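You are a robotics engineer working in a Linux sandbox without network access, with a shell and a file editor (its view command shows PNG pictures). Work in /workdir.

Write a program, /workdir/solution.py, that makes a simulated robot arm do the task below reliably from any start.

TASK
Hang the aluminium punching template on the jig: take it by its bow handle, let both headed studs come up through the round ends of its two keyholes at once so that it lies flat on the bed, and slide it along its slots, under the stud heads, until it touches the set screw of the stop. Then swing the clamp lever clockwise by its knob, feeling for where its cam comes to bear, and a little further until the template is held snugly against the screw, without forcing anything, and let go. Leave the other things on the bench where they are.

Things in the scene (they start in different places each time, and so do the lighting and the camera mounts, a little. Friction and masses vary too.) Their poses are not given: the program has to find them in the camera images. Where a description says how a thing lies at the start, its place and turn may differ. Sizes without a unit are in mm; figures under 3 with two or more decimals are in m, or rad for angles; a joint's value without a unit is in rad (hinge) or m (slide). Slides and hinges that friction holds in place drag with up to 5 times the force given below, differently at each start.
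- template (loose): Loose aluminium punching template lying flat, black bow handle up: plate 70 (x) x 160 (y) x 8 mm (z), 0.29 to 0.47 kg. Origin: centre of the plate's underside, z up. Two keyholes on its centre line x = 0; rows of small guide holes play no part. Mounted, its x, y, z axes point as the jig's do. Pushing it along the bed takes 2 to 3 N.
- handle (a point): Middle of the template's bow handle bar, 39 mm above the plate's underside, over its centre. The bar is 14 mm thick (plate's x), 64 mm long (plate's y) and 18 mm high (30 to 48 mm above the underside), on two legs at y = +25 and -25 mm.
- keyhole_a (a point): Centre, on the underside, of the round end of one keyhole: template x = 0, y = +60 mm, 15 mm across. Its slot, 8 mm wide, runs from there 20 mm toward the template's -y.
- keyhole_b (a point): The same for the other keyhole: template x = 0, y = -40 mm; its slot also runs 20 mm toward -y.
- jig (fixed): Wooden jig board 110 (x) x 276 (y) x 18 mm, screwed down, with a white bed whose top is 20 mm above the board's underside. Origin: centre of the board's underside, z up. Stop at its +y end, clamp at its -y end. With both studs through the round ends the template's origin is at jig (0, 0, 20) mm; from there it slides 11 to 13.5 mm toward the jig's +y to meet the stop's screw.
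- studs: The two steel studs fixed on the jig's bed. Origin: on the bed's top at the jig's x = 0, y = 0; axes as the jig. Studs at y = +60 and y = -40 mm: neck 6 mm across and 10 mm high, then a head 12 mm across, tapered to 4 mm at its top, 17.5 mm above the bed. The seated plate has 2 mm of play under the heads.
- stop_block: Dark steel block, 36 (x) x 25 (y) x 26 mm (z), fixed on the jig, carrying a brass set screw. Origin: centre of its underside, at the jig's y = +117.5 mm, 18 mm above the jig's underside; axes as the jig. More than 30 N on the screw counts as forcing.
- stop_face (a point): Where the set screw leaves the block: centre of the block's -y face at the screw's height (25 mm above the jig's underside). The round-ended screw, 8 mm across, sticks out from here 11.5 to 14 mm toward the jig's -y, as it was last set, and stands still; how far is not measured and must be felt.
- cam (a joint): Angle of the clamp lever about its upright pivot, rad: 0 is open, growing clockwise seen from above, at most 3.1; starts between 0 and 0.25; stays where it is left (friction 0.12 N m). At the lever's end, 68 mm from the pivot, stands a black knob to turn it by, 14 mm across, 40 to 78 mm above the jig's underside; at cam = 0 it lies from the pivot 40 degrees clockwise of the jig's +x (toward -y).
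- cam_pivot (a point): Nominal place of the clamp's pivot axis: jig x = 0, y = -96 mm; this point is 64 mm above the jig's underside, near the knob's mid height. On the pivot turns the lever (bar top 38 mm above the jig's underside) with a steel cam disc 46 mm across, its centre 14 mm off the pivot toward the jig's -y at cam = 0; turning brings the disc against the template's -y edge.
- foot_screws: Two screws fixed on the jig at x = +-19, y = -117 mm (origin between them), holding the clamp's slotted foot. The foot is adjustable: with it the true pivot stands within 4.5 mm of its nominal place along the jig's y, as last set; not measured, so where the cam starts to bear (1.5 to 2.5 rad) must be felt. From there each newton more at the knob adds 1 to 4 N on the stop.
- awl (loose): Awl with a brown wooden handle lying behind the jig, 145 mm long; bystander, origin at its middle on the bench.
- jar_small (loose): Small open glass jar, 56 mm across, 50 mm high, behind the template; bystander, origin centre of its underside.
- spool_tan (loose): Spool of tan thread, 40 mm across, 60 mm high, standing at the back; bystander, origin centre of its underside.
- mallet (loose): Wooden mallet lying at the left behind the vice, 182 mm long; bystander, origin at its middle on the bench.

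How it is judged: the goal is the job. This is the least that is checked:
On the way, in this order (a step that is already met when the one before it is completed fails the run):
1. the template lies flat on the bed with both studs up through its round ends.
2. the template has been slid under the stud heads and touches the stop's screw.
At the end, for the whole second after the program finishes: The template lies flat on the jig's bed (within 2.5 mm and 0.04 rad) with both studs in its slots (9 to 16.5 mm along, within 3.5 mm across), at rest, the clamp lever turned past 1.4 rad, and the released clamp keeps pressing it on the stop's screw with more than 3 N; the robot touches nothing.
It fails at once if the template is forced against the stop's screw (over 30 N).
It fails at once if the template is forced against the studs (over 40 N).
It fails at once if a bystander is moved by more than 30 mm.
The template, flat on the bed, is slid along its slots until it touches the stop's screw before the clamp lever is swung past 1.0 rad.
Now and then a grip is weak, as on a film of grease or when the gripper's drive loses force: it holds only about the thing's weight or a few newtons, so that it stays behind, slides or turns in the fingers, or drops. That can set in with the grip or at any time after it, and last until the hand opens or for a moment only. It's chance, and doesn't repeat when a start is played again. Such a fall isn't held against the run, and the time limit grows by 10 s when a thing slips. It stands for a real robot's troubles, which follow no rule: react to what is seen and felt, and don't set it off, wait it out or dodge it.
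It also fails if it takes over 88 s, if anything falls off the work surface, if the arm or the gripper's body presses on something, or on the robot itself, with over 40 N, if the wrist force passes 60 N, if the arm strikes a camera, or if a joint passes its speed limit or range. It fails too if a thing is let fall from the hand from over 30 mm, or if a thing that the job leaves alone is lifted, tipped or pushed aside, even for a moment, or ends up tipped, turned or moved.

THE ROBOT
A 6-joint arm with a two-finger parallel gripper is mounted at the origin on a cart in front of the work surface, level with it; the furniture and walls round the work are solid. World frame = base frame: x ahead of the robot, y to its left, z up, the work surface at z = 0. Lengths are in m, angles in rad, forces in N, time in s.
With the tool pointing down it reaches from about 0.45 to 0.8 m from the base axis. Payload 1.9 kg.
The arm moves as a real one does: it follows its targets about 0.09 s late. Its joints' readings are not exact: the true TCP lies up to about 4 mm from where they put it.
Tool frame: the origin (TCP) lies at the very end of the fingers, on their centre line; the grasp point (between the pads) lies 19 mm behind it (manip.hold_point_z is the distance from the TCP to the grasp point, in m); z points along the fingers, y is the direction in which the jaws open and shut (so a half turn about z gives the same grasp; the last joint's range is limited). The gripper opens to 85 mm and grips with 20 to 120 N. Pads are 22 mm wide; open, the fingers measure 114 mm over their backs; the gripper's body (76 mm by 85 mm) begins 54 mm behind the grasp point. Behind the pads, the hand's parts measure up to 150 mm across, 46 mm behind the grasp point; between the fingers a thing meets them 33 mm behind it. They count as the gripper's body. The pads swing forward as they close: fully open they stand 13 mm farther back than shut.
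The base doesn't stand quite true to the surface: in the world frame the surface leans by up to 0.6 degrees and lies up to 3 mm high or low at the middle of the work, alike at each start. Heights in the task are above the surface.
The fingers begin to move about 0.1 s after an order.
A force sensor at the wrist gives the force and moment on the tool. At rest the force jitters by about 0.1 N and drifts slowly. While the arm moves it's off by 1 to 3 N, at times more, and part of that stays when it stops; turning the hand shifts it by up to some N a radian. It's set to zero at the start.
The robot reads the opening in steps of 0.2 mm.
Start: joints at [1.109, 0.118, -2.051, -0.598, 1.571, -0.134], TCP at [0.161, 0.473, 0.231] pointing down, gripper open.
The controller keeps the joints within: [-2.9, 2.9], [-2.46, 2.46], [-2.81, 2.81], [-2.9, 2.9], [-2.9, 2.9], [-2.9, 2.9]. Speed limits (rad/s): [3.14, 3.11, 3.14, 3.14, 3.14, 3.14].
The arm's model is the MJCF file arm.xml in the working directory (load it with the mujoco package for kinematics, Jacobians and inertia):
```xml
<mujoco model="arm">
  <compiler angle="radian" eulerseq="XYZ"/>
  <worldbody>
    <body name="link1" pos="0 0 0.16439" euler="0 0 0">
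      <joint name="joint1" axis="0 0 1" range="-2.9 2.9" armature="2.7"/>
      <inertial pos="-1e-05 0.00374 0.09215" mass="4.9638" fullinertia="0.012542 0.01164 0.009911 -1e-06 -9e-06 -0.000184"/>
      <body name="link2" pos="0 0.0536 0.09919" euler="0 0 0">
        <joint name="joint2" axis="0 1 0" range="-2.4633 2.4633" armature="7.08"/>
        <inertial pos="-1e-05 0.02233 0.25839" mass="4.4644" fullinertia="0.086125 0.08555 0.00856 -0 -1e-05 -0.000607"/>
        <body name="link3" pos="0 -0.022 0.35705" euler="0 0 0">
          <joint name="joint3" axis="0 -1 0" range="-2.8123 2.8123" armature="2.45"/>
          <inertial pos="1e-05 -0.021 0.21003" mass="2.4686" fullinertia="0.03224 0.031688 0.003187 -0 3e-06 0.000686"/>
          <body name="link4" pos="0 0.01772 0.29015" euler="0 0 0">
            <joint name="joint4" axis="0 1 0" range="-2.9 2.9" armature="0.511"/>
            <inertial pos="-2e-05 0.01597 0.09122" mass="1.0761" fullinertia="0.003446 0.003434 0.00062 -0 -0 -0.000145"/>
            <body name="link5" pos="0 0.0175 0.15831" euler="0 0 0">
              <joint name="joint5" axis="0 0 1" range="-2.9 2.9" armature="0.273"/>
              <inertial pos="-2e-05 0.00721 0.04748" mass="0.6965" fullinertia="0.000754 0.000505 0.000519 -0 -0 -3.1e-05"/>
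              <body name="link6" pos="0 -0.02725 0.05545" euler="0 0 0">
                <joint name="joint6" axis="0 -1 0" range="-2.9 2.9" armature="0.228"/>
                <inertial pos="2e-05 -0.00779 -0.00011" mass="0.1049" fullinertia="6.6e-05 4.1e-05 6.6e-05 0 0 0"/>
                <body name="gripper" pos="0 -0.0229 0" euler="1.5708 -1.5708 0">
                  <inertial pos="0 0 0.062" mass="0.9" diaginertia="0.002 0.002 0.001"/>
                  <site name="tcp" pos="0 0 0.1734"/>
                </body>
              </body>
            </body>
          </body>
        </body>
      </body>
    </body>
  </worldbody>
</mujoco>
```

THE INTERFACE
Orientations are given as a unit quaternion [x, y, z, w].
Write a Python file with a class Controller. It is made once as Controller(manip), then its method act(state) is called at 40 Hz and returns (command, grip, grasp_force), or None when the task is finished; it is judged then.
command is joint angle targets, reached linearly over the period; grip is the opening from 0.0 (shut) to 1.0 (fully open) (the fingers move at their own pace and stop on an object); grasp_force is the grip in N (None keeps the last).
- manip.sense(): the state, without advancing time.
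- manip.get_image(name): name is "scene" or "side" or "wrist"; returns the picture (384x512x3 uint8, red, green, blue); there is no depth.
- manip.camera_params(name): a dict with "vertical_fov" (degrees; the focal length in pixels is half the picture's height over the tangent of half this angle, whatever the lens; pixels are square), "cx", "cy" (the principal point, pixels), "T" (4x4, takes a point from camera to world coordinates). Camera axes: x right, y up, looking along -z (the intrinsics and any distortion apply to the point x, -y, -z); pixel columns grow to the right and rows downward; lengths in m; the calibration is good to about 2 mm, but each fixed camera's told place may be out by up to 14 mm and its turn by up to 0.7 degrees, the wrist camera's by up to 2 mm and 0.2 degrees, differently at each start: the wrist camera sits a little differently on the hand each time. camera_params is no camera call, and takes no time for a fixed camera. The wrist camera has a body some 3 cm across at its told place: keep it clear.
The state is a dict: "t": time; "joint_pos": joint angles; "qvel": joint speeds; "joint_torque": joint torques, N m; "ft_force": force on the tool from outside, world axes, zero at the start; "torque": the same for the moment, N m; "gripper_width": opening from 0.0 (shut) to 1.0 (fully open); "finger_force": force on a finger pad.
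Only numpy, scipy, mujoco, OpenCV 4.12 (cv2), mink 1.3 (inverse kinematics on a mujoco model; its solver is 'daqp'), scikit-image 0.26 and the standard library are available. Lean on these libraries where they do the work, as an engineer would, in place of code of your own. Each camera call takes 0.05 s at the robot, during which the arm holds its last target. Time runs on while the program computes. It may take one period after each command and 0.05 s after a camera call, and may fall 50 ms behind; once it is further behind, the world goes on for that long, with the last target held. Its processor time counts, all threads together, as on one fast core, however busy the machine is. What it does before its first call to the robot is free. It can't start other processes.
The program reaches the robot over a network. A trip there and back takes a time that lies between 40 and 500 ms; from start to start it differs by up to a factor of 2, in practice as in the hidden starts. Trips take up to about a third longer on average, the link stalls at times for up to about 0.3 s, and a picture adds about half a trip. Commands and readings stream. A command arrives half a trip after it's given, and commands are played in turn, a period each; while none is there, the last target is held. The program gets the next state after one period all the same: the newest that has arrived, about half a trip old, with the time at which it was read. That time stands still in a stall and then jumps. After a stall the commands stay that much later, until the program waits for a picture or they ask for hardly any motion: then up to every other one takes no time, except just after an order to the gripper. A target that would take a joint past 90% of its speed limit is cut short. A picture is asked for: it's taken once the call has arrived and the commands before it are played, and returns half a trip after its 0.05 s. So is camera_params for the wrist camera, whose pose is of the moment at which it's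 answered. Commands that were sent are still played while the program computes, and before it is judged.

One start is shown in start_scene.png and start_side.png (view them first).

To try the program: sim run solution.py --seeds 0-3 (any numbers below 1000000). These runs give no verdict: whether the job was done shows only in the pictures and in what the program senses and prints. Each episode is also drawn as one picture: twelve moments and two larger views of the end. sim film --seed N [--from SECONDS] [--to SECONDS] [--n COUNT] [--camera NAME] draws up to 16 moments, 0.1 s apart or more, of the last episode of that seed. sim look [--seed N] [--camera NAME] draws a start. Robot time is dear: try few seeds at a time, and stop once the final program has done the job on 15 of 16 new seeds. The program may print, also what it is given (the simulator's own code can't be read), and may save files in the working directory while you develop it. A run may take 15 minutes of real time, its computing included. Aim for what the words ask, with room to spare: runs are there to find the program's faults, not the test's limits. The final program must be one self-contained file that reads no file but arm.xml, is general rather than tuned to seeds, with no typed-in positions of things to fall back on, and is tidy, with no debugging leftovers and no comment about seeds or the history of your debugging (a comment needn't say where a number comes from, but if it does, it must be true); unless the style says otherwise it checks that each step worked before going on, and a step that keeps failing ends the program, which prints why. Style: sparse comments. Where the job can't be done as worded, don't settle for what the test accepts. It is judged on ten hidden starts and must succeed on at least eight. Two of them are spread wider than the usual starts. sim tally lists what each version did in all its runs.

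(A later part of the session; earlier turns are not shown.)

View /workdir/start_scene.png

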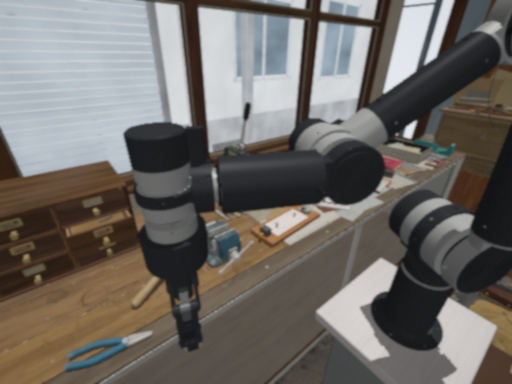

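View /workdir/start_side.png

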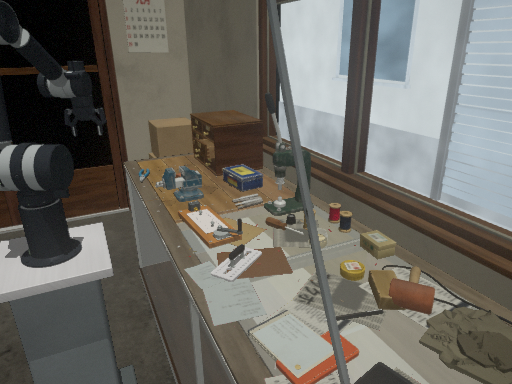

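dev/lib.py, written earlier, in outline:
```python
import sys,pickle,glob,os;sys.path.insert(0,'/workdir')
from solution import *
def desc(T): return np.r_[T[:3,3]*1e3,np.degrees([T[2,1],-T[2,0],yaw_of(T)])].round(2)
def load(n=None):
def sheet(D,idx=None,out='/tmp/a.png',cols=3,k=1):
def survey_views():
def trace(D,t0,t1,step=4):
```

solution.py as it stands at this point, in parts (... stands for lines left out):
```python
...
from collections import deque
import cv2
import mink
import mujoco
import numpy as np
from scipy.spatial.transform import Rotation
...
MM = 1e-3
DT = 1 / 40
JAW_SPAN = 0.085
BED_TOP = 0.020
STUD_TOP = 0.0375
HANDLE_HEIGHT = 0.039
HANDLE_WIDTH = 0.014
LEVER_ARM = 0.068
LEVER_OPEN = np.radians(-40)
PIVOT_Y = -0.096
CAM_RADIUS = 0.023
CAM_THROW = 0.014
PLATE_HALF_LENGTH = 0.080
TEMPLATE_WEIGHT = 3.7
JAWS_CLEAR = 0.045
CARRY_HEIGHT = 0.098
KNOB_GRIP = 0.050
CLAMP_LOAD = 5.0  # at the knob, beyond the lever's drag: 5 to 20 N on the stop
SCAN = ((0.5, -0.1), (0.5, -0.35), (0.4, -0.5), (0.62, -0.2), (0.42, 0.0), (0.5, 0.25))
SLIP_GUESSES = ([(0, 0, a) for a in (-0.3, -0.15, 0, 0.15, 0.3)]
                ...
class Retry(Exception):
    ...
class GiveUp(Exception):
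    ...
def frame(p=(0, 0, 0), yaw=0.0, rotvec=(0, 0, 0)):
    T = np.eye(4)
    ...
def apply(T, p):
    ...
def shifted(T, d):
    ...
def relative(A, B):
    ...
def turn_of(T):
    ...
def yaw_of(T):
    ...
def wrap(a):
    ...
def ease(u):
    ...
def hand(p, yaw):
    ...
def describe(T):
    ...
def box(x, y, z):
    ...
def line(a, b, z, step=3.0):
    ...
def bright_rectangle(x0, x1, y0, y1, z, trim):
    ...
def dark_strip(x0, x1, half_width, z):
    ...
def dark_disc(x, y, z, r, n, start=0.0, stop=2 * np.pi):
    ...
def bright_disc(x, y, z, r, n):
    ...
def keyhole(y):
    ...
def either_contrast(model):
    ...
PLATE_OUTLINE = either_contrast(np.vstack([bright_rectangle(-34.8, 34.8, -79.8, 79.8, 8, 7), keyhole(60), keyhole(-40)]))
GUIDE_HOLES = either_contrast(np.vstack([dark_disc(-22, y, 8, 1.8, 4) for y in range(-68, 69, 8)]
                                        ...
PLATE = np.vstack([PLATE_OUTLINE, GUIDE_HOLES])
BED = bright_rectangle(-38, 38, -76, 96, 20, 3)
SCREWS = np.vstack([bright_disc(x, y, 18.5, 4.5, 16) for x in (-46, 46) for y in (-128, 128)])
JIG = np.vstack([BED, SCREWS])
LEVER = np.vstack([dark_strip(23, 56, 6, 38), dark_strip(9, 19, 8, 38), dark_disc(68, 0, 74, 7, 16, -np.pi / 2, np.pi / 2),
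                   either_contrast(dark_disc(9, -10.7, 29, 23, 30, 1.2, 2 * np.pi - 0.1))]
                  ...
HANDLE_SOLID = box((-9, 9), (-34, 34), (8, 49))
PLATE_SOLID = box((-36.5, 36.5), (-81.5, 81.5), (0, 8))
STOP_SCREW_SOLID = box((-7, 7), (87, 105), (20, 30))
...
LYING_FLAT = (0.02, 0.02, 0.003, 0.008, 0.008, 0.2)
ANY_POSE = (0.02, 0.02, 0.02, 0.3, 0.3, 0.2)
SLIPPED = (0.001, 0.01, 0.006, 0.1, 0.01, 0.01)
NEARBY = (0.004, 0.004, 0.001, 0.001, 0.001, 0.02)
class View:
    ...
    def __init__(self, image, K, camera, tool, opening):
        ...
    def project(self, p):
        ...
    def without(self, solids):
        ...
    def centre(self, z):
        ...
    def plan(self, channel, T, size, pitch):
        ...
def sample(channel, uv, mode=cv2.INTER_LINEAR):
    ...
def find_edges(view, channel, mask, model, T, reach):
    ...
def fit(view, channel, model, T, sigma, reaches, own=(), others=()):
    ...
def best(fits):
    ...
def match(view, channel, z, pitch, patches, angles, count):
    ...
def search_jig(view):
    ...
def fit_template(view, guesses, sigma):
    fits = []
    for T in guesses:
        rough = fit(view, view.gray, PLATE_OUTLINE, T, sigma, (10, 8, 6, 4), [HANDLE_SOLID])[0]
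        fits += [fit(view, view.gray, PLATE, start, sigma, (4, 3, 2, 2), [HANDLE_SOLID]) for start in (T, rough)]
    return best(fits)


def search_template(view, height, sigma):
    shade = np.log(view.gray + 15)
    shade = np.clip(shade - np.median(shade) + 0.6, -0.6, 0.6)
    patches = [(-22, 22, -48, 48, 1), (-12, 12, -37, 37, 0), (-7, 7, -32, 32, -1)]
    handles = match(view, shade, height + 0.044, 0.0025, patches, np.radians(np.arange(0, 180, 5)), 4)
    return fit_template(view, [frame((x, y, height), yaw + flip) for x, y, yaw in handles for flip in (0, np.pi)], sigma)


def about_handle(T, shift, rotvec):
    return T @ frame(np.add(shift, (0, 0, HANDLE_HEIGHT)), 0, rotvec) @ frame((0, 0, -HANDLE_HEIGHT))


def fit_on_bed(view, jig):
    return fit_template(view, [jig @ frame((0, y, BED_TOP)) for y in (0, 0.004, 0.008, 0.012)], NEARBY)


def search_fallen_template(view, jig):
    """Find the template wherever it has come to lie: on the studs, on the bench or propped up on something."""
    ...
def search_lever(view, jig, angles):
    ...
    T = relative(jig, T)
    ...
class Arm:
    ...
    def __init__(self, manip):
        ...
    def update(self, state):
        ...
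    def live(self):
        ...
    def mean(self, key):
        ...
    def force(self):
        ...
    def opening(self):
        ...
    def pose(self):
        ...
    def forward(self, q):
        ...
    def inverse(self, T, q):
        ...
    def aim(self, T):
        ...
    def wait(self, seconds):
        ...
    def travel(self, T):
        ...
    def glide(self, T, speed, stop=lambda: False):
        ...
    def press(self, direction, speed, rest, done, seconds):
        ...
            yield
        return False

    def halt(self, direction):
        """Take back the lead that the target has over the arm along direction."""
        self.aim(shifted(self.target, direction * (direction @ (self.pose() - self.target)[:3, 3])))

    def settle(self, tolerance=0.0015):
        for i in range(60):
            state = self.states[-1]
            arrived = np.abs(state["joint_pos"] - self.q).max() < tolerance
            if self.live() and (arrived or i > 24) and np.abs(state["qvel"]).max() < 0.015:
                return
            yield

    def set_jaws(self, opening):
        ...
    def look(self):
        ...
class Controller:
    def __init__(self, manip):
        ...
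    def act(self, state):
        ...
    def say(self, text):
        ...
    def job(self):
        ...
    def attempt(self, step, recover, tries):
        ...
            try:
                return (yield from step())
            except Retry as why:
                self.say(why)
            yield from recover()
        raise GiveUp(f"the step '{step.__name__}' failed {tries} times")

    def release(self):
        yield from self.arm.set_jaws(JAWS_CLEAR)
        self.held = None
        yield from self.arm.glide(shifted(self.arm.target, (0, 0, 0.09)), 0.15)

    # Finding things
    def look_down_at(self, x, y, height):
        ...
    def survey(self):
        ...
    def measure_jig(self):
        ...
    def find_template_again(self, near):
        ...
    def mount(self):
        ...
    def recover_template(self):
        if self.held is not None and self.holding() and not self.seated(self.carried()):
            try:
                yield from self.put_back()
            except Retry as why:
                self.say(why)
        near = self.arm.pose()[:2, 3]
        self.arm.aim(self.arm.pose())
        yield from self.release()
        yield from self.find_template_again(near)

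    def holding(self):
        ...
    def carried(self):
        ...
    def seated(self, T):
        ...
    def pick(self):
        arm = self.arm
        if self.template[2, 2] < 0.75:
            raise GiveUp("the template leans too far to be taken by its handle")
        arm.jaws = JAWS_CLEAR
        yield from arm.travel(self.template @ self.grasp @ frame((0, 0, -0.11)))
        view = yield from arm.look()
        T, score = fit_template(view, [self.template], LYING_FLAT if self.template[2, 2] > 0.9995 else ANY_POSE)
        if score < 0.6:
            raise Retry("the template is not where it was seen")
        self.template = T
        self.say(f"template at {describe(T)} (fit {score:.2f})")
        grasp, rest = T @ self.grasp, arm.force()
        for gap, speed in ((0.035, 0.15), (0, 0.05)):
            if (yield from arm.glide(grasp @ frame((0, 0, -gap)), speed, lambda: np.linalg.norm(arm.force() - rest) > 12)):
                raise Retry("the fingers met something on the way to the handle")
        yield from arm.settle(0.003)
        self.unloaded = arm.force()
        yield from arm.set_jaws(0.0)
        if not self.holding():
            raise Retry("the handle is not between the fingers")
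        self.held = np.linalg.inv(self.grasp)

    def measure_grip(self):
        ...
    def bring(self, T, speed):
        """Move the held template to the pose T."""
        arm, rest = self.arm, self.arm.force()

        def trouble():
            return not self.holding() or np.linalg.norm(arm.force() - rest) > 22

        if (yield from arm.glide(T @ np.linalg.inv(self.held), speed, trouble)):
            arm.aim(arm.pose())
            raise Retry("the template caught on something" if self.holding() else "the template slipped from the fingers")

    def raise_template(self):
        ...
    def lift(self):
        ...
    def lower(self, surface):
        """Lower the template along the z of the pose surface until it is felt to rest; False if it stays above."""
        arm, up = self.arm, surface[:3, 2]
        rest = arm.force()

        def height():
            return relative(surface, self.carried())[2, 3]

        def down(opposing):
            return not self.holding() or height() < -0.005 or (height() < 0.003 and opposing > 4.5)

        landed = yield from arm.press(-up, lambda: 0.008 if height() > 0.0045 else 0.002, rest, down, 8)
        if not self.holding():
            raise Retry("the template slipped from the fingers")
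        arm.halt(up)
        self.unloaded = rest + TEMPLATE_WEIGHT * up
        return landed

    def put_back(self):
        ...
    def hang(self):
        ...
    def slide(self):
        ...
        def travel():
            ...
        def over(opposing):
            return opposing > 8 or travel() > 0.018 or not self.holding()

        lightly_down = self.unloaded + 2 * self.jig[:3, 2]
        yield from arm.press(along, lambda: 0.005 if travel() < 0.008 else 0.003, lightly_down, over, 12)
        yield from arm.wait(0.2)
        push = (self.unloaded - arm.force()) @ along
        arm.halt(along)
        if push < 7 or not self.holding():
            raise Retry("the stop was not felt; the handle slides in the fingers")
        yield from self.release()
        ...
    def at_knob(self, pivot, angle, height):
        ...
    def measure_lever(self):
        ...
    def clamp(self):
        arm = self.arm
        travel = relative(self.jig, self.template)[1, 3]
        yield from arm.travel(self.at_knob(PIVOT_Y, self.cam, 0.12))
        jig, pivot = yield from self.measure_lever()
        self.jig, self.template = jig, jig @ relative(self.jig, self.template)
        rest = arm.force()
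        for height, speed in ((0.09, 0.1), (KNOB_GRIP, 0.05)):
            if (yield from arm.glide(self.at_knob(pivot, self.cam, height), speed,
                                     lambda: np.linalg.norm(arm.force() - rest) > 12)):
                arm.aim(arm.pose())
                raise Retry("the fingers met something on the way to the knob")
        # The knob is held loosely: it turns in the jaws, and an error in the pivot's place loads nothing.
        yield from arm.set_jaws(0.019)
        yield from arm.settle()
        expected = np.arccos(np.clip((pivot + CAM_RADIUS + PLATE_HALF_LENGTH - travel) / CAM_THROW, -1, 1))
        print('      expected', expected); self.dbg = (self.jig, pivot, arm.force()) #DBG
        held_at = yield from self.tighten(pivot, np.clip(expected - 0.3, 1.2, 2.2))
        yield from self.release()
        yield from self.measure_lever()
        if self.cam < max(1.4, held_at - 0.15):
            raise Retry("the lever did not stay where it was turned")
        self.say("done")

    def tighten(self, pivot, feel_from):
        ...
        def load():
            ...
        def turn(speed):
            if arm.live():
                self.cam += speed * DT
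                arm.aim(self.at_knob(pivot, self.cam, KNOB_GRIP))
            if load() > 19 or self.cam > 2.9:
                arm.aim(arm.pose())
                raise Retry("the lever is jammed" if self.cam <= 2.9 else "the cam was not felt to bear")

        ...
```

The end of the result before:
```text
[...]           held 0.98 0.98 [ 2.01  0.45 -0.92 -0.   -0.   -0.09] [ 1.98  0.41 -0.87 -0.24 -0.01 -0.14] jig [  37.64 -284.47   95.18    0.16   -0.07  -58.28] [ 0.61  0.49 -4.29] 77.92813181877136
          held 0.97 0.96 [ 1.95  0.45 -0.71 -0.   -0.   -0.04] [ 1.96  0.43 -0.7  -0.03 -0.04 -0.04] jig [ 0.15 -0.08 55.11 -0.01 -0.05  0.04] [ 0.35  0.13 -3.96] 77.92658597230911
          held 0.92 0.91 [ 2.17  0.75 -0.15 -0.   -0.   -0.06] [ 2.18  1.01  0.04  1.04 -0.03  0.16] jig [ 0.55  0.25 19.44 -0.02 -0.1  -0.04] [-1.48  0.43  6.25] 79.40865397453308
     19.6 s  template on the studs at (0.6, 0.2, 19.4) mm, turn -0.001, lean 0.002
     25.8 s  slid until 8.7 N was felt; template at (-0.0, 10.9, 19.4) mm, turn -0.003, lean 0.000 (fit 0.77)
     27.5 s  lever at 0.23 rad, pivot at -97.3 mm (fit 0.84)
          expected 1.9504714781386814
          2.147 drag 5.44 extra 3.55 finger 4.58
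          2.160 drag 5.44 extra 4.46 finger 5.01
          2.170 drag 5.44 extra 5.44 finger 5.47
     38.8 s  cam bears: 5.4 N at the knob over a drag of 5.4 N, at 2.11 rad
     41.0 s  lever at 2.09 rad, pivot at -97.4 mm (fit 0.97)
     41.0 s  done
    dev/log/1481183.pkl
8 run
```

```bash
cd /workdir; dev/py "
D=load(1484081);trace(D,9.8,11.6,3);print();trace(D,17.6,19.6,3);sheet(D,[3,4,5,6,7,8],out='/tmp/b.png')
D=load(1477236);sheet(D,range(6))
for a in D['views'][:4]: v=View(*a);print(search_jig(v)[1],search_template(v,0,LYING_FLAT)[1])"; sim film --seed 12 --from 10 --to 12 --n 8 --camera side
```

View /tmp/a.png

View /tmp/b.png

```text
9.85 [ 125.16 -197.37  115.82] [ 125.8  -198.02  113.25] F [-0.85  0.18 -2.65] M [-0.   -0.02  0.02] w 12.5 79
9.93 [ 125.16 -197.37  115.82] [ 125.64 -197.94  116.13] F [-0.45  0.13 -2.8 ] M [-0.01 -0.03  0.02] w 12.5 79
9.99 [ 125.16 -197.37  115.82] [ 125.25 -197.7   115.98] F [-0.86  0.6  -4.12] M [-0.   -0.    0.01] w 12.5 79
10.42 [ 125.07 -197.22  115.82] [ 124.97 -197.56  115.7 ] F [-0.35  0.35 -4.04] M [-0.02 -0.01  0.01] w 12.5 79
10.50 [ 123.89 -195.35  115.86] [ 124.95 -197.57  115.69] F [-0.36  0.44 -3.98] M [-0.03 -0.02  0.  ] w 12.5 79
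10.57 [ 120.49 -189.93  115.95] [ 124.95 -197.56  115.68] F [-0.29  0.5  -3.99] M [-0.02 -0.02  0.01] w 12.5 79
10.65 [ 114.31 -180.08  116.11] [ 124.94 -197.56  115.67] F [-0.4   0.4  -4.05] M [-0.02 -0.03  0.  ] w 12.5 79
10.72 [ 105.26 -165.67  116.36] [ 124.49 -196.61  115.71] F [ 0.2  -1.37 -3.19] M [-0.12 -0.1   0.  ] w 12.5 79
10.80 [  93.68 -147.21  116.67] [ 120.73 -190.84  115.49] F [ 0.86 -1.57 -3.68] M [-0.14 -0.1   0.  ] w 12.8 61
10.88 [  80.17 -125.69  117.03] [ 114.52 -180.96  115.74] F [-0.18 -0.74 -2.03] M [-0.11 -0.1   0.02] w 13.4 25
10.95 [ 105.64 -166.59  116.19] [ 105.64 -166.59  116.19] F [-0.32  0.61  0.84] M [-0.06 -0.03  0.01] w 8.0 0
11.03 [ 105.64 -166.59  116.19] [  94.45 -148.27  116.97] F [ 1.15 -0.5   0.47] M [-0.04 -0.03  0.01] w 0.2 0
11.09 [ 105.64 -166.59  116.19] [  82.64 -129.25  117.45] F [-0.92  0.33  0.83] M [0.04 0.02 0.03] w 0.0 0
11.18 [ 105.64 -166.59  116.19] [  84.31 -130.88  117.45] F [-3.56  4.86 -2.37] M [0.34 0.24 0.02] w 0.6 0
11.24 [ 105.64 -166.59  116.19] [ 103.98 -155.95  120.67] F [ 2.88 -4.2   0.96] M [-0.31 -0.28  0.02] w 9.5 0
11.32 [ 105.64 -166.59  116.19] [ 109.99 -165.64  120.22] F [-0.62 -0.71 -0.18] M [-0.06 -0.01  0.02] w 22.0 0
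11.40 [ 105.64 -166.59  116.19] [ 107.68 -164.84  117.89] F [-1.1   0.75  0.03] M [0.02 0.01 0.01] w 33.1 0
11.47 [ 105.64 -166.59  116.19] [ 106.56 -164.3   116.8 ] F [-0.92  0.07  0.35] M [0.01 0.   0.01] w 43.9 0
11.55 [ 105.64 -166.59  116.19] [ 106.41 -164.45  116.73] F [-0.31  0.38  0.51] M [-0.  0. -0.] w 45.0 0

17.62 [  97.38 -158.75   21.94] [  97.21 -158.61   33.29] F [-0.78  0.25 -0.2 ] M [-0.01 -0.03  0.02] w 45.0 0
17.70 [  97.39 -158.75   20.27] [  96.87 -158.43   28.06] F [-0.61 -0.29  0.59] M [ 0.02 -0.02  0.03] w 45.0 0
17.77 [  97.39 -158.76   19.67] [  96.59 -158.26   24.17] F [-1.18 -0.04 -0.22] M [-0.01 -0.01  0.  ] w 45.0 0
17.84 [  97.39 -158.76   19.62] [  96.33 -158.11   20.97] F [-1.35  0.02 -0.3 ] M [ 0.01 -0.02  0.02] w 45.0 0
17.93 [  97.39 -158.76   19.62] [  96.19 -158.03   19.07] F [-0.9   0.14  0.33] M [-0.01 -0.02  0.01] w 45.0 0
18.00 [  97.39 -158.76   19.62] [  96.25 -158.06   18.68] F [-0.59  0.12  0.4 ] M [-0.   -0.02  0.03] w 45.0 0
18.07 [  97.39 -158.76   19.62] [  96.35 -158.1    18.78] F [-0.65  0.24  0.37] M [-0.   -0.03  0.01] w 45.0 0
18.14 [  97.39 -158.76   19.62] [  96.34 -158.11   18.77] F [-0.63  0.24  0.26] M [-0.   -0.01  0.  ] w 45.0 0
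18.23 [  97.39 -158.76   19.62] [  96.53 -158.18   18.9 ] F [-0.74  0.4   0.21] M [-0.01 -0.03  0.02] w 44.5 0
18.30 [  97.39 -158.76   19.62] [  96.86 -158.35   19.11] F [-0.49  0.51  0.22] M [-0.01 -0.03  0.02] w 34.2 0
18.37 [  97.39 -158.76   19.62] [  97.05 -158.45   19.26] F [-0.54  0.38  0.23] M [ 0.   -0.01  0.01] w 24.4 0
18.44 [  97.39 -158.76   19.62] [  97.21 -158.52   19.4 ] F [ 1.19 -1.15  9.15] M [-0.41 -0.64  0.02] w 13.4 30
18.52 [  97.39 -158.76   19.62] [  97.44 -158.62   19.56] F [-1.07  0.23 -0.89] M [0.06 0.13 0.03] w 12.5 79
18.60 [  97.39 -158.76   20.15] [  97.43 -158.63   19.55] F [-1.15  0.18 -0.85] M [0.05 0.12 0.02] w 12.5 79
18.68 [  97.39 -158.76   23.32] [  97.46 -158.61   19.57] F [-0.64 -0.11 -0.24] M [-0.02 -0.    0.01] w 12.5 79
18.75 [  97.4  -158.77   30.35] [  97.45 -158.64   19.57] F [-0.56  0.14 -0.74] M [-0.01 -0.02  0.01] w 13.6 24
18.82 [  97.42 -158.78   41.25] [  97.44 -158.63   19.6 ] F [-0.6   0.26 -1.48] M [0.04 0.01 0.01] w 13.6 21
18.90 [  97.44 -158.79   55.12] [  97.18 -158.49   21.68] F [-0.6  -0.24 -2.12] M [-0.03 -0.08  0.02] w 13.6 19
18.97 [  97.46 -158.81   70.45] [  97.13 -158.46   27.5 ] F [-0.42  1.06 -1.89] M [0.04 0.04 0.  ] w 13.6 16
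19.04 [  97.48 -158.83   85.48] [  97.56 -158.68   38.63] F [-0.69  0.52 -1.27] M [0.05 0.03 0.  ] w 13.6 11
19.12 [  97.37 -158.6    54.05] [  97.37 -158.6    54.05] F [-0.88  0.24  0.21] M [ 0.   -0.01  0.01] w 6.1 0
19.19 [  97.37 -158.6    54.05] [  97.19 -158.51   67.75] F [-1.2   0.74 -0.4 ] M [0.   0.   0.02] w 0.2 0
19.27 [  97.37 -158.6    54.05] [  97.79 -158.8    85.26] F [-1.97  0.28  0.72] M [0.05 0.07 0.03] w 0.0 0
19.35 [  97.37 -158.6    54.05] [ 104.23 -162.     84.18] F [ 1.48 -0.06  5.36] M [-0.05 -0.13  0.02] w 0.6 0
19.42 [  97.37 -158.6    54.05] [ 101.55 -160.69   63.55] F [ 0.33 -0.24 -2.64] M [-0.   -0.02  0.03] w 9.5 0
19.50 [  97.37 -158.6    54.05] [  96.77 -158.3    52.46] F [-1.33  0.38 -2.  ] M [0.02 0.02 0.01] w 22.0 0
19.57 [  97.37 -158.6    54.05] [  97.6  -158.71   53.5 ] F [-0.72 -0.12  0.41] M [-0.02 -0.04  0.03] w 33.1 0
1.0 0.5292869679700665
0.0 0.6053499814038976
0.0 0.5013324617217718
0.0 1.0
picture: /workdir/pics/part_0_12.png
```

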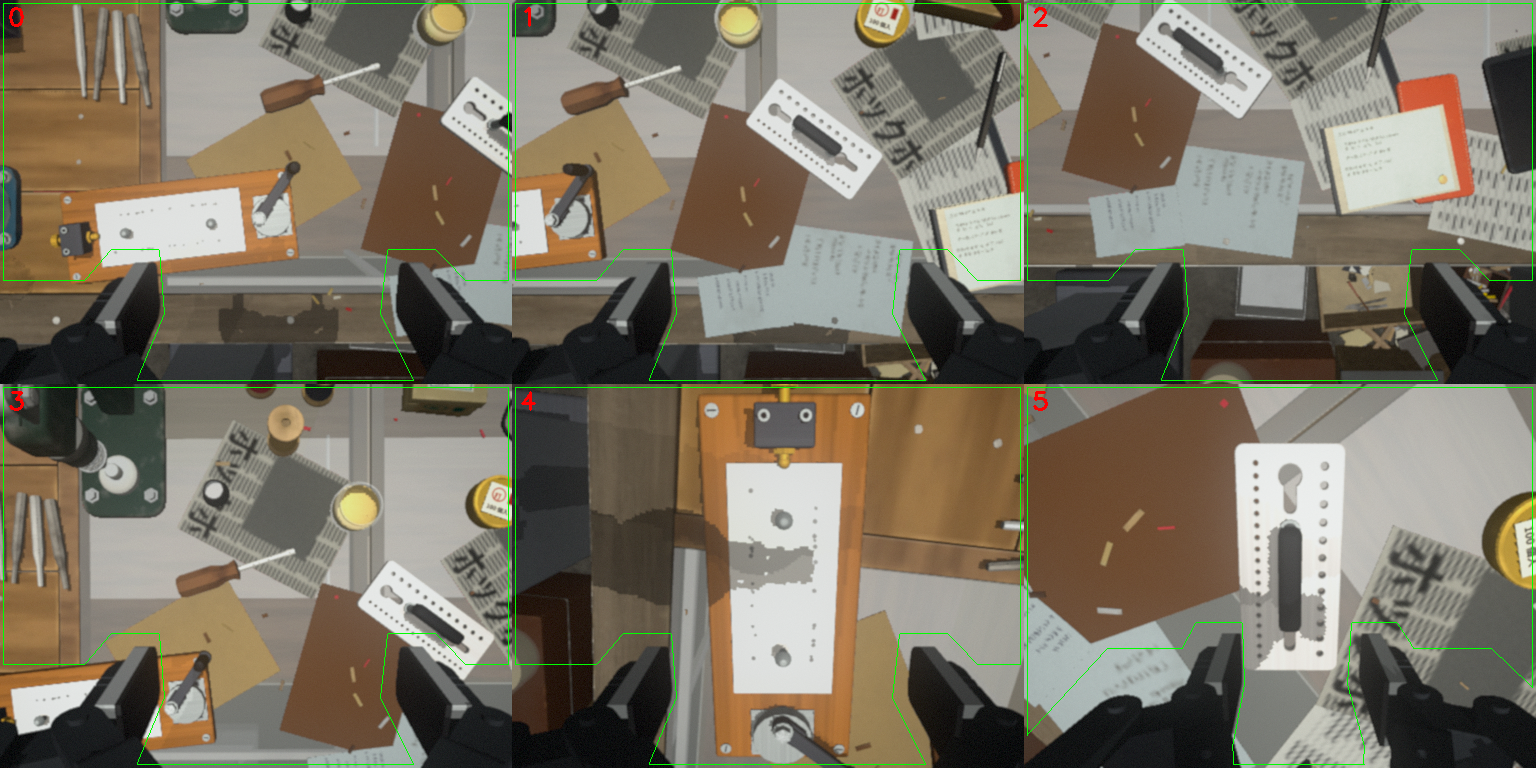

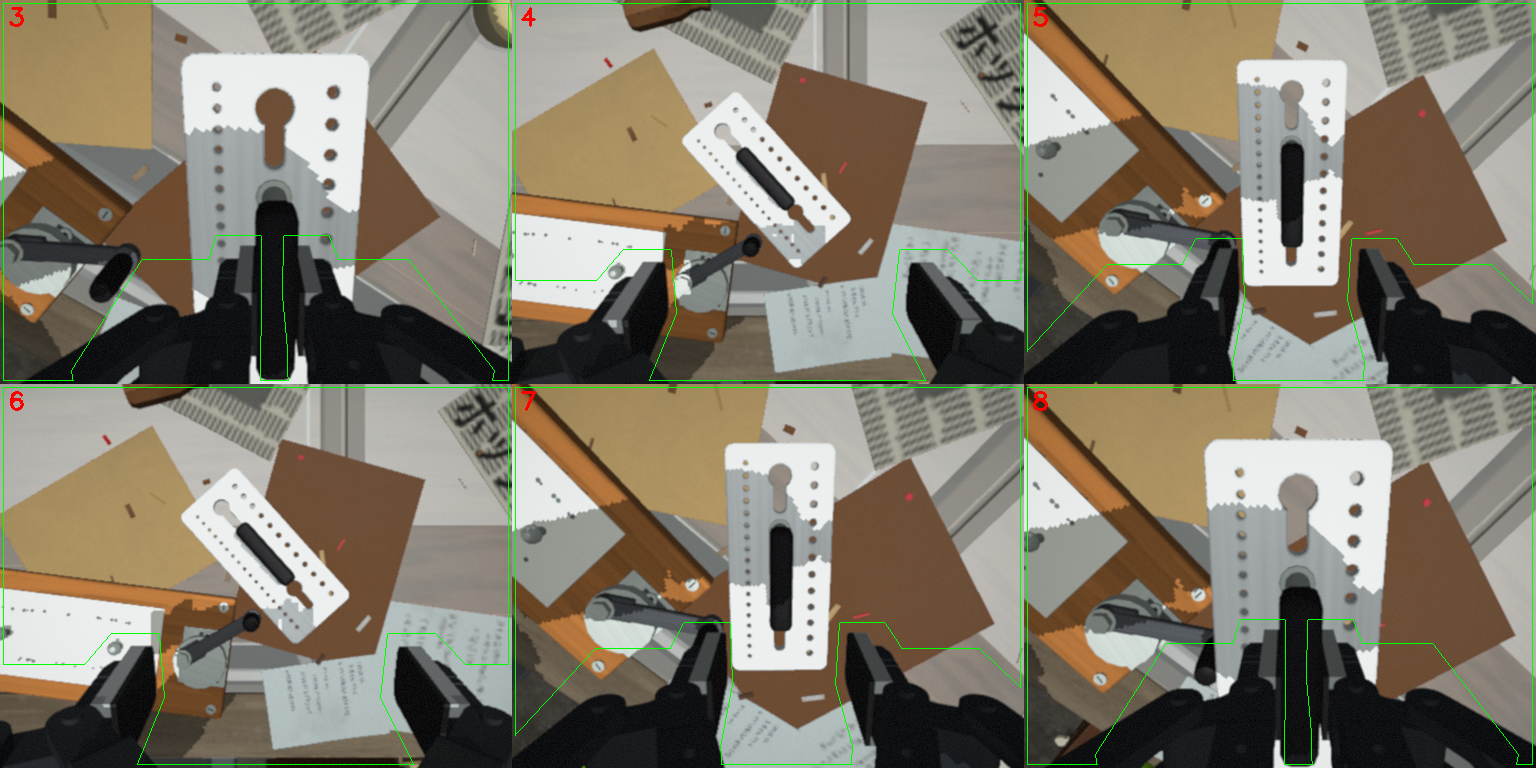

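```bash
cd /workdir; python - <<'E'
s=open('solution.py').read()
a=s.index("def search_template");b=s.index("def about_handle")
s=s[:a]+'''def search_template(view, height, sigma):
    """Look for a dark bar on a lighter ground, at the levels of a lit plate and of a shaded one."""
    white = np.percentile(view.gray, 99)
    patches = [(-26, 26, -55, 55, 1), (-13, 13, -38, 38, 0), (-6, 6, -31, 31, -1)]
    guesses = []
    for level in (0.65, 0.35):
        light = np.clip((view.gray / white - level) / 0.15, -1, 1).astype(np.float32)
        for x, y, yaw in match(view, light, height + 0.044, 0.0025, patches, np.radians(np.arange(0, 180, 6)), 3):
            guesses += [frame((x, y, height), yaw + flip) for flip in (0, np.pi)]
    return fit_template(view, guesses, sigma)


'''+s[b:]
s=s.replace('''    def settle(self''','''    def back_off(self):
        """Return to where the arm was last seen to be."""
        yield from self.glide(self.pose(), 0.2)

    def settle(self''')
s=s.replace('''        self.arm.aim(self.arm.pose())
        yield from self.release()
''','''        yield from self.release()
''')
s=s.replace('''            arm.aim(arm.pose())
            raise Retry("the template caught on something" if self.holding() else "the template slipped from the fingers")
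''','''            if not self.holding():
                raise Retry("the template slipped from the fingers")
            yield from arm.back_off()
            raise Retry("the template caught on something")
''')
s=s.replace('''        grasp, rest = T @ self.grasp, arm.force()
        for gap, speed in ((0.035, 0.15), (0, 0.05)):
            if (yield from arm.glide(grasp @ frame((0, 0, -gap)), speed, lambda: np.linalg.norm(arm.force() - rest) > 12)):
                raise Retry("the fingers met something on the way to the handle")
''','''        arm.jaws = 0.032
        yield from self.reach_down(T @ self.grasp, "handle")
''')
s=s.replace('''        rest = arm.force()
        for height, speed in ((0.09, 0.1), (KNOB_GRIP, 0.05)):
            if (yield from arm.glide(self.at_knob(pivot, self.cam, height), speed,
                                     lambda: np.linalg.norm(arm.force() - rest) > 12)):
                arm.aim(arm.pose())
                raise Retry("the fingers met something on the way to the knob")
''','''        yield from self.reach_down(self.at_knob(pivot, self.cam, KNOB_GRIP), "knob")
''')
s=s.replace('''    def release(self):''','''    def reach_down(self, T, name):
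        arm, rest = self.arm, self.arm.force()
        for gap, speed in ((0.045, 0.15), (0, 0.035)):
            if (yield from arm.glide(T @ frame((0, 0, -gap)), speed, lambda: np.linalg.norm(arm.force() - rest) > 7)):
                yield from arm.back_off()
                raise Retry(f"the fingers met something on the way to the {name}")

    def release(self):''')
s=s.replace("                arm.aim(arm.pose())\n                raise Retry(\"the lever is jammed\"","                raise Retry(\"the lever is jammed\"")
open('solution.py','w').write(s)
E
cat > dev/t4.py <<'E'
from lib import *
import time
print([round(float(search_template(v,0,LYING_FLAT)[1]),2) for v in survey_views()])
for f in sorted(glob.glob('dev/log/*')):
    D=pickle.load(open(f,'rb'));o=[];t=time.time()
    for a in D['views']:
        if a[2][2,3]>.37: o.append(round(float(search_template(View(*a),0,LYING_FLAT)[1]),2))
    print(f,o,round((time.time()-t)/len(o),2))
E
python dev/t4.py
```

```text
[0.99, 0.37, 0.98, 1.0, 0.49, 1.0, 1.0, 0.36, 0.99, 1.0, 0.47, 0.99, 0.36, 0.41, 0.99, 1.0, 0.42, 1.0]
dev/log/1429197.pkl [1.0] 0.41
dev/log/1439912.pkl [1.0] 0.4
dev/log/1468608.pkl [0.96] 0.4
dev/log/1468617.pkl [1.0] 0.4
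dev/log/1468717.pkl [1.0] 0.42
dev/log/1469116.pkl [0.29, 0.98] 0.42
dev/log/1476418.pkl [1.0] 0.42
dev/log/1476430.pkl [1.0] 0.42
dev/log/1476793.pkl [0.41, 1.0] 0.42
dev/log/1477236.pkl [0.4, 1.0, 1.0, 1.0] 0.42
dev/log/1480185.pkl [0.34, 0.99] 0.43
dev/log/1480294.pkl [0.99] 0.43
dev/log/1481183.pkl [1.0] 0.44
dev/log/1484081.pkl [0.98, 1.0, 1.0] 0.29
```

```bash
cd /workdir; cat > dev/inject.py <<'E'

_C2=Controller
class Controller(_C2):
    n=None
    def act(s,st):
        r=_C2.act(s,st)
        if r is None: return r
        if s.n is None and s.held is not None:
            T=relative(s.jig,s.arm.target@s.held)
            ys={465:-.15,524:-.11,431:-.07,511:-.01}
            y=ys[min(ys,key=lambda k:abs(k-s.jig[0,3]*1e3))]
            if T[2,3]>.05 and T[1,3]>y: s.n=12;print('INJECT at',desc(T))
        if s.n:
            s.n-=1;return r[0],.25,r[2]
        return r
E
cat solution.py dev/suffix.py dev/inject.py > dev/run_drop.py; sim run dev/run_drop.py --seeds 2-5 | grep -v "drag.*extra"
```

```text
seed 2: ran (50.73 s, 1.72 s of it while the program computed)
  peaks (forces smoothed over 0.04 s; joint_speed as a share of its limit): {'wrist_N': 14.78, 'joint_speed': 0.6}
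  printed:
      4.5 s  jig at (465.1, -18.3, 1.3) mm, turn -0.161, lean 0.002 (fit 0.99)
      6.4 s  template at (467.9, -362.8, 0.0) mm, turn -1.254, lean 0.006 (fit 0.95)
          held 0.97 0.98 [ 0.97  0.88 -0.45 -0.   -0.    0.02] [ 0.94  0.89 -0.59  0.06 -0.07 -0.02] jig [  58.93 -340.05   95.94    0.16   -0.02  -62.68] [-0.01 -0.43 -3.67] 74.74268764257431
    INJECT at [  25.57 -145.57   97.37    0.07   -0.06  -26.83]
     11.5 s  the template slipped from the fingers
     14.4 s  template sought again: (117.9, -51.7, 9.0) mm, turn -1.410, lean 0.107 from the jig (fit 0.93)
     16.9 s  template at (572.8, -87.1, 10.8) mm, turn -1.568, lean 0.118 (fit 0.97)
          held 1.00 1.00 [ 0.79  0.02  0.86 -1.69 -0.12  0.09] [ 0.79  0.02  0.86 -1.69 -0.12  0.09] jig [117.68 -51.46 106.77  -8.55   0.28 -80.54] [-0.21  0.09 -3.28] 78.90242367982864
          held 0.98 0.99 [ 0.82  0.38  0.87 -1.68 -0.12 -0.05] [ 0.84  0.54 -0.15 -0.05 -0.04  0.  ] jig [ 0.47  0.33 55.    0.01 -0.06 -0.15] [ 0.02 -0.22 -2.96] 78.91130089759827
          held 0.99 0.98 [ 0.9   0.11  0.83 -1.68 -0.12 -0.1 ] [ 0.91  0.24  0.13 -0.54 -0.05 -0.06] jig [ 0.18 -0.25 21.49  0.01 -0.02 -0.05] [-0.08  0.88  2.76] 79.75337326526642
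     29.0 s  template on the studs at (0.2, -0.3, 21.5) mm, turn -0.001, lean 0.000
     35.2 s  slid until 9.4 N was felt; template at (0.9, 12.1, 20.2) mm, turn 0.001, lean 0.000 (fit 0.85)
     36.9 s  lever at 0.06 rad, pivot at -95.2 mm (fit 0.84)
          expected 1.8825013651292268
     47.4 s  cam bears: 4.8 N at the knob over a drag of 4.7 N, at 2.00 rad
     49.3 s  lever at 1.95 rad, pivot at -95.4 mm (fit 0.91)
     49.3 s  done
    dev/log/1498305.pkl
seed 3: ran (58.28 s, 2.17 s of it while the program computed)
  peaks (forces smoothed over 0.04 s; joint_speed as a share of its limit): {'wrist_N': 12.95, 'joint_speed': 0.68}
  printed:
      6.9 s  jig at (524.4, -182.2, 3.1) mm, turn 0.037, lean 0.004 (fit 1.00)
      8.9 s  template at (507.3, -437.9, 1.4) mm, turn -1.680, lean 0.003 (fit 0.89)
          held 0.91 0.89 [ 0.96  0.84  0.13 -0.   -0.    0.05] [ 0.9   0.74  0.72 -0.92  0.    0.  ] jig [ -25.68 -256.29   94.59   -0.03    0.09  -98.33] [-0.12 -0.59 -4.44] 79.35082912445068
    INJECT at [  -9.86 -103.24   96.7     0.01    0.04  -39.6 ]
     14.2 s  the template slipped from the fingers
     17.4 s  template sought again: (-128.2, -57.8, -1.6) mm, turn -0.061, lean 0.030 from the jig (fit 0.98)
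     20.1 s  template at (399.5, -242.6, 1.5) mm, turn -0.014, lean 0.027 (fit 0.90)
          held 0.91 0.91 [ 0.81 -0.22 -1.11 -2.36  0.11  0.19] [ 0.81 -0.22 -1.11 -2.36  0.11  0.19] jig [-126.37  -55.96   95.3    -1.27   -0.87   -2.74] [-0.04  0.09 -4.13] 78.22642743587494
          held 0.96 0.96 [ 0.71  0.14 -0.78 -2.36  0.1   0.05] [ 0.74  0.19 -1.12 -1.77  0.1   0.08] jig [-0.18  0.5  54.35  0.02  0.05 -0.13] [ 0.04  0.14 -4.41] 78.22902739048004
          held 0.89 0.89 [ 1.18 -0.66 -0.16 -2.35  0.1   0.17] [ 1.13 -0.65 -0.12 -2.   -0.13  0.13] jig [ 0.8  -1.02 20.64 -0.04 -0.08  0.12] [-1.2   0.21  1.49] 78.59564334154129
     32.0 s  template on the studs at (0.8, -1.0, 20.6) mm, turn 0.002, lean 0.002
     40.9 s  slid until 7.8 N was felt; template at (0.6, 12.6, 19.1) mm, turn 0.001, lean 0.000 (fit 0.77)
     42.4 s  lever at 0.18 rad, pivot at -96.2 mm (fit 0.77)
          expected 2.0003704251145
     54.6 s  cam bears: 4.8 N at the knob over a drag of 5.0 N, at 2.22 rad
     56.8 s  lever at 2.19 rad, pivot at -96.6 mm (fit 0.89)
     56.8 s  done
    dev/log/1499227.pkl
seed 4: ran (69.73 s, 2.87 s of it while the program computed)
  peaks (forces smoothed over 0.04 s; joint_speed as a share of its limit): {'wrist_N': 11.92, 'joint_speed': 0.64}
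  printed:
      4.8 s  jig at (431.5, -44.7, -0.4) mm, turn -0.162, lean 0.003 (fit 1.00)
      6.8 s  template at (556.9, -285.8, 0.5) mm, turn -1.071, lean 0.003 (fit 1.00)
     10.2 s  the template slipped from the fingers
     13.2 s  template sought again: (163.2, -219.5, 0.5) mm, turn -0.907, lean 0.008 from the jig (fit 1.00)
     15.3 s  template at (557.6, -286.6, -0.2) mm, turn -1.068, lean 0.009 (fit 1.00)
     18.7 s  the template slipped from the fingers
     21.8 s  template sought again: (163.8, -220.1, 0.4) mm, turn -0.903, lean 0.008 from the jig (fit 1.00)
     23.9 s  template at (558.2, -287.3, 0.1) mm, turn -1.064, lean 0.009 (fit 1.00)
          held 1.00 1.00 [ 0.82  0.08 -0.67 -0.    0.    0.11] [ 0.79  0.04 -0.66 -0.17  0.15  0.07] jig [ 164.64 -219.41   96.63   -0.01   -0.3   -51.55] [ 0.31  0.29 -3.82] 79.12817895412445
    INJECT at [ 51.37 -68.34  97.78  -0.03  -0.11 -16.03]
     29.2 s  the template slipped from the fingers
     32.4 s  template sought again: (120.3, -13.8, 0.5) mm, turn 0.105, lean 0.008 from the jig (fit 0.99)
     34.9 s  template at (548.3, -75.4, -0.7) mm, turn -0.053, lean 0.008 (fit 1.00)
          held 0.97 0.98 [ 1.18 -0.18 -0.54  0.   -0.    0.17] [ 1.18 -0.05 -1.36  1.05 -0.09  0.16] jig [121.21 -11.2   97.45  -0.29   0.29   6.43] [ 0.7   0.35 -3.44] 78.8722363114357
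          held 0.93 0.92 [ 1.08 -0.08  0.13  0.   -0.    0.08] [ 1.09  0.05 -0.2   0.78 -0.17  0.11] jig [ 0.05 -0.02 55.14  0.01  0.   -0.09] [ 0.18  0.03 -3.71] 78.86604756116867
          held 0.85 0.83 [ 1.17 -0.05  0.44  0.   -0.01  0.02] [ 1.12 -0.22  1.36 -1.34 -0.28 -0.02] jig [ 0.6   0.04 18.98 -0.   -0.12 -0.06] [-2.06  0.24  6.96] 80.43277949094772
     48.1 s  template on the studs at (0.6, 0.0, 19.0) mm, turn -0.001, lean 0.002
     54.7 s  slid until 9.5 N was felt; template at (-1.5, 12.5, 20.1) mm, turn 0.003, lean 0.000 (fit 0.76)
     56.3 s  lever at 0.22 rad, pivot at -91.9 mm (fit 0.90)
          expected 1.6717678865203387
     66.2 s  cam bears: 4.8 N at the knob over a drag of 4.1 N, at 1.77 rad
     68.3 s  lever at 1.74 rad, pivot at -92.5 mm (fit 0.91)
     68.3 s  done
    dev/log/1501160.pkl
seed 5: stopped at 20.67 s: the force at the wrist passed 60 N (20.67 s, 1.27 s of it while the program computed)
  peaks (forces smoothed over 0.04 s; joint_speed as a share of its limit): {'wrist_N': 68.02, 'joint_speed': 0.67}
  printed:
      4.6 s  jig at (511.3, -31.2, 1.4) mm, turn -0.084, lean 0.003 (fit 1.00)
      6.4 s  template at (456.4, -350.9, -0.6) mm, turn -1.672, lean 0.008 (fit 0.99)
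          held 1.00 1.00 [ 1.28  0.9  -0.38 -0.   -0.   -0.16] [ 1.26  0.92 -0.56  0.22  0.   -0.17] jig [ -27.29 -324.38   96.01    0.22   -0.02  -91.17] [ 0.97 -0.44 -3.55] 79.42244231700897
    INJECT at [-0.58 -7.54 97.97  0.   -0.01 -2.12]
     12.0 s  the template slipped from the fingers
     15.1 s  template sought again: (1.3, -8.6, 23.0) mm, turn 0.039, lean 0.044 from the jig (fit 0.81)
     17.6 s  template at (511.4, -34.9, 25.0) mm, turn -0.051, lean 0.046 (fit 0.84)
seed 2 drawn, picture: /workdir/pics/film_25_2.png
seed 3 drawn, picture: /workdir/pics/film_25_3.png
seed 4 drawn, picture: /workdir/pics/film_25_4.png
seed 5 drawn, picture: /workdir/pics/film_25_5.png
4 run
```

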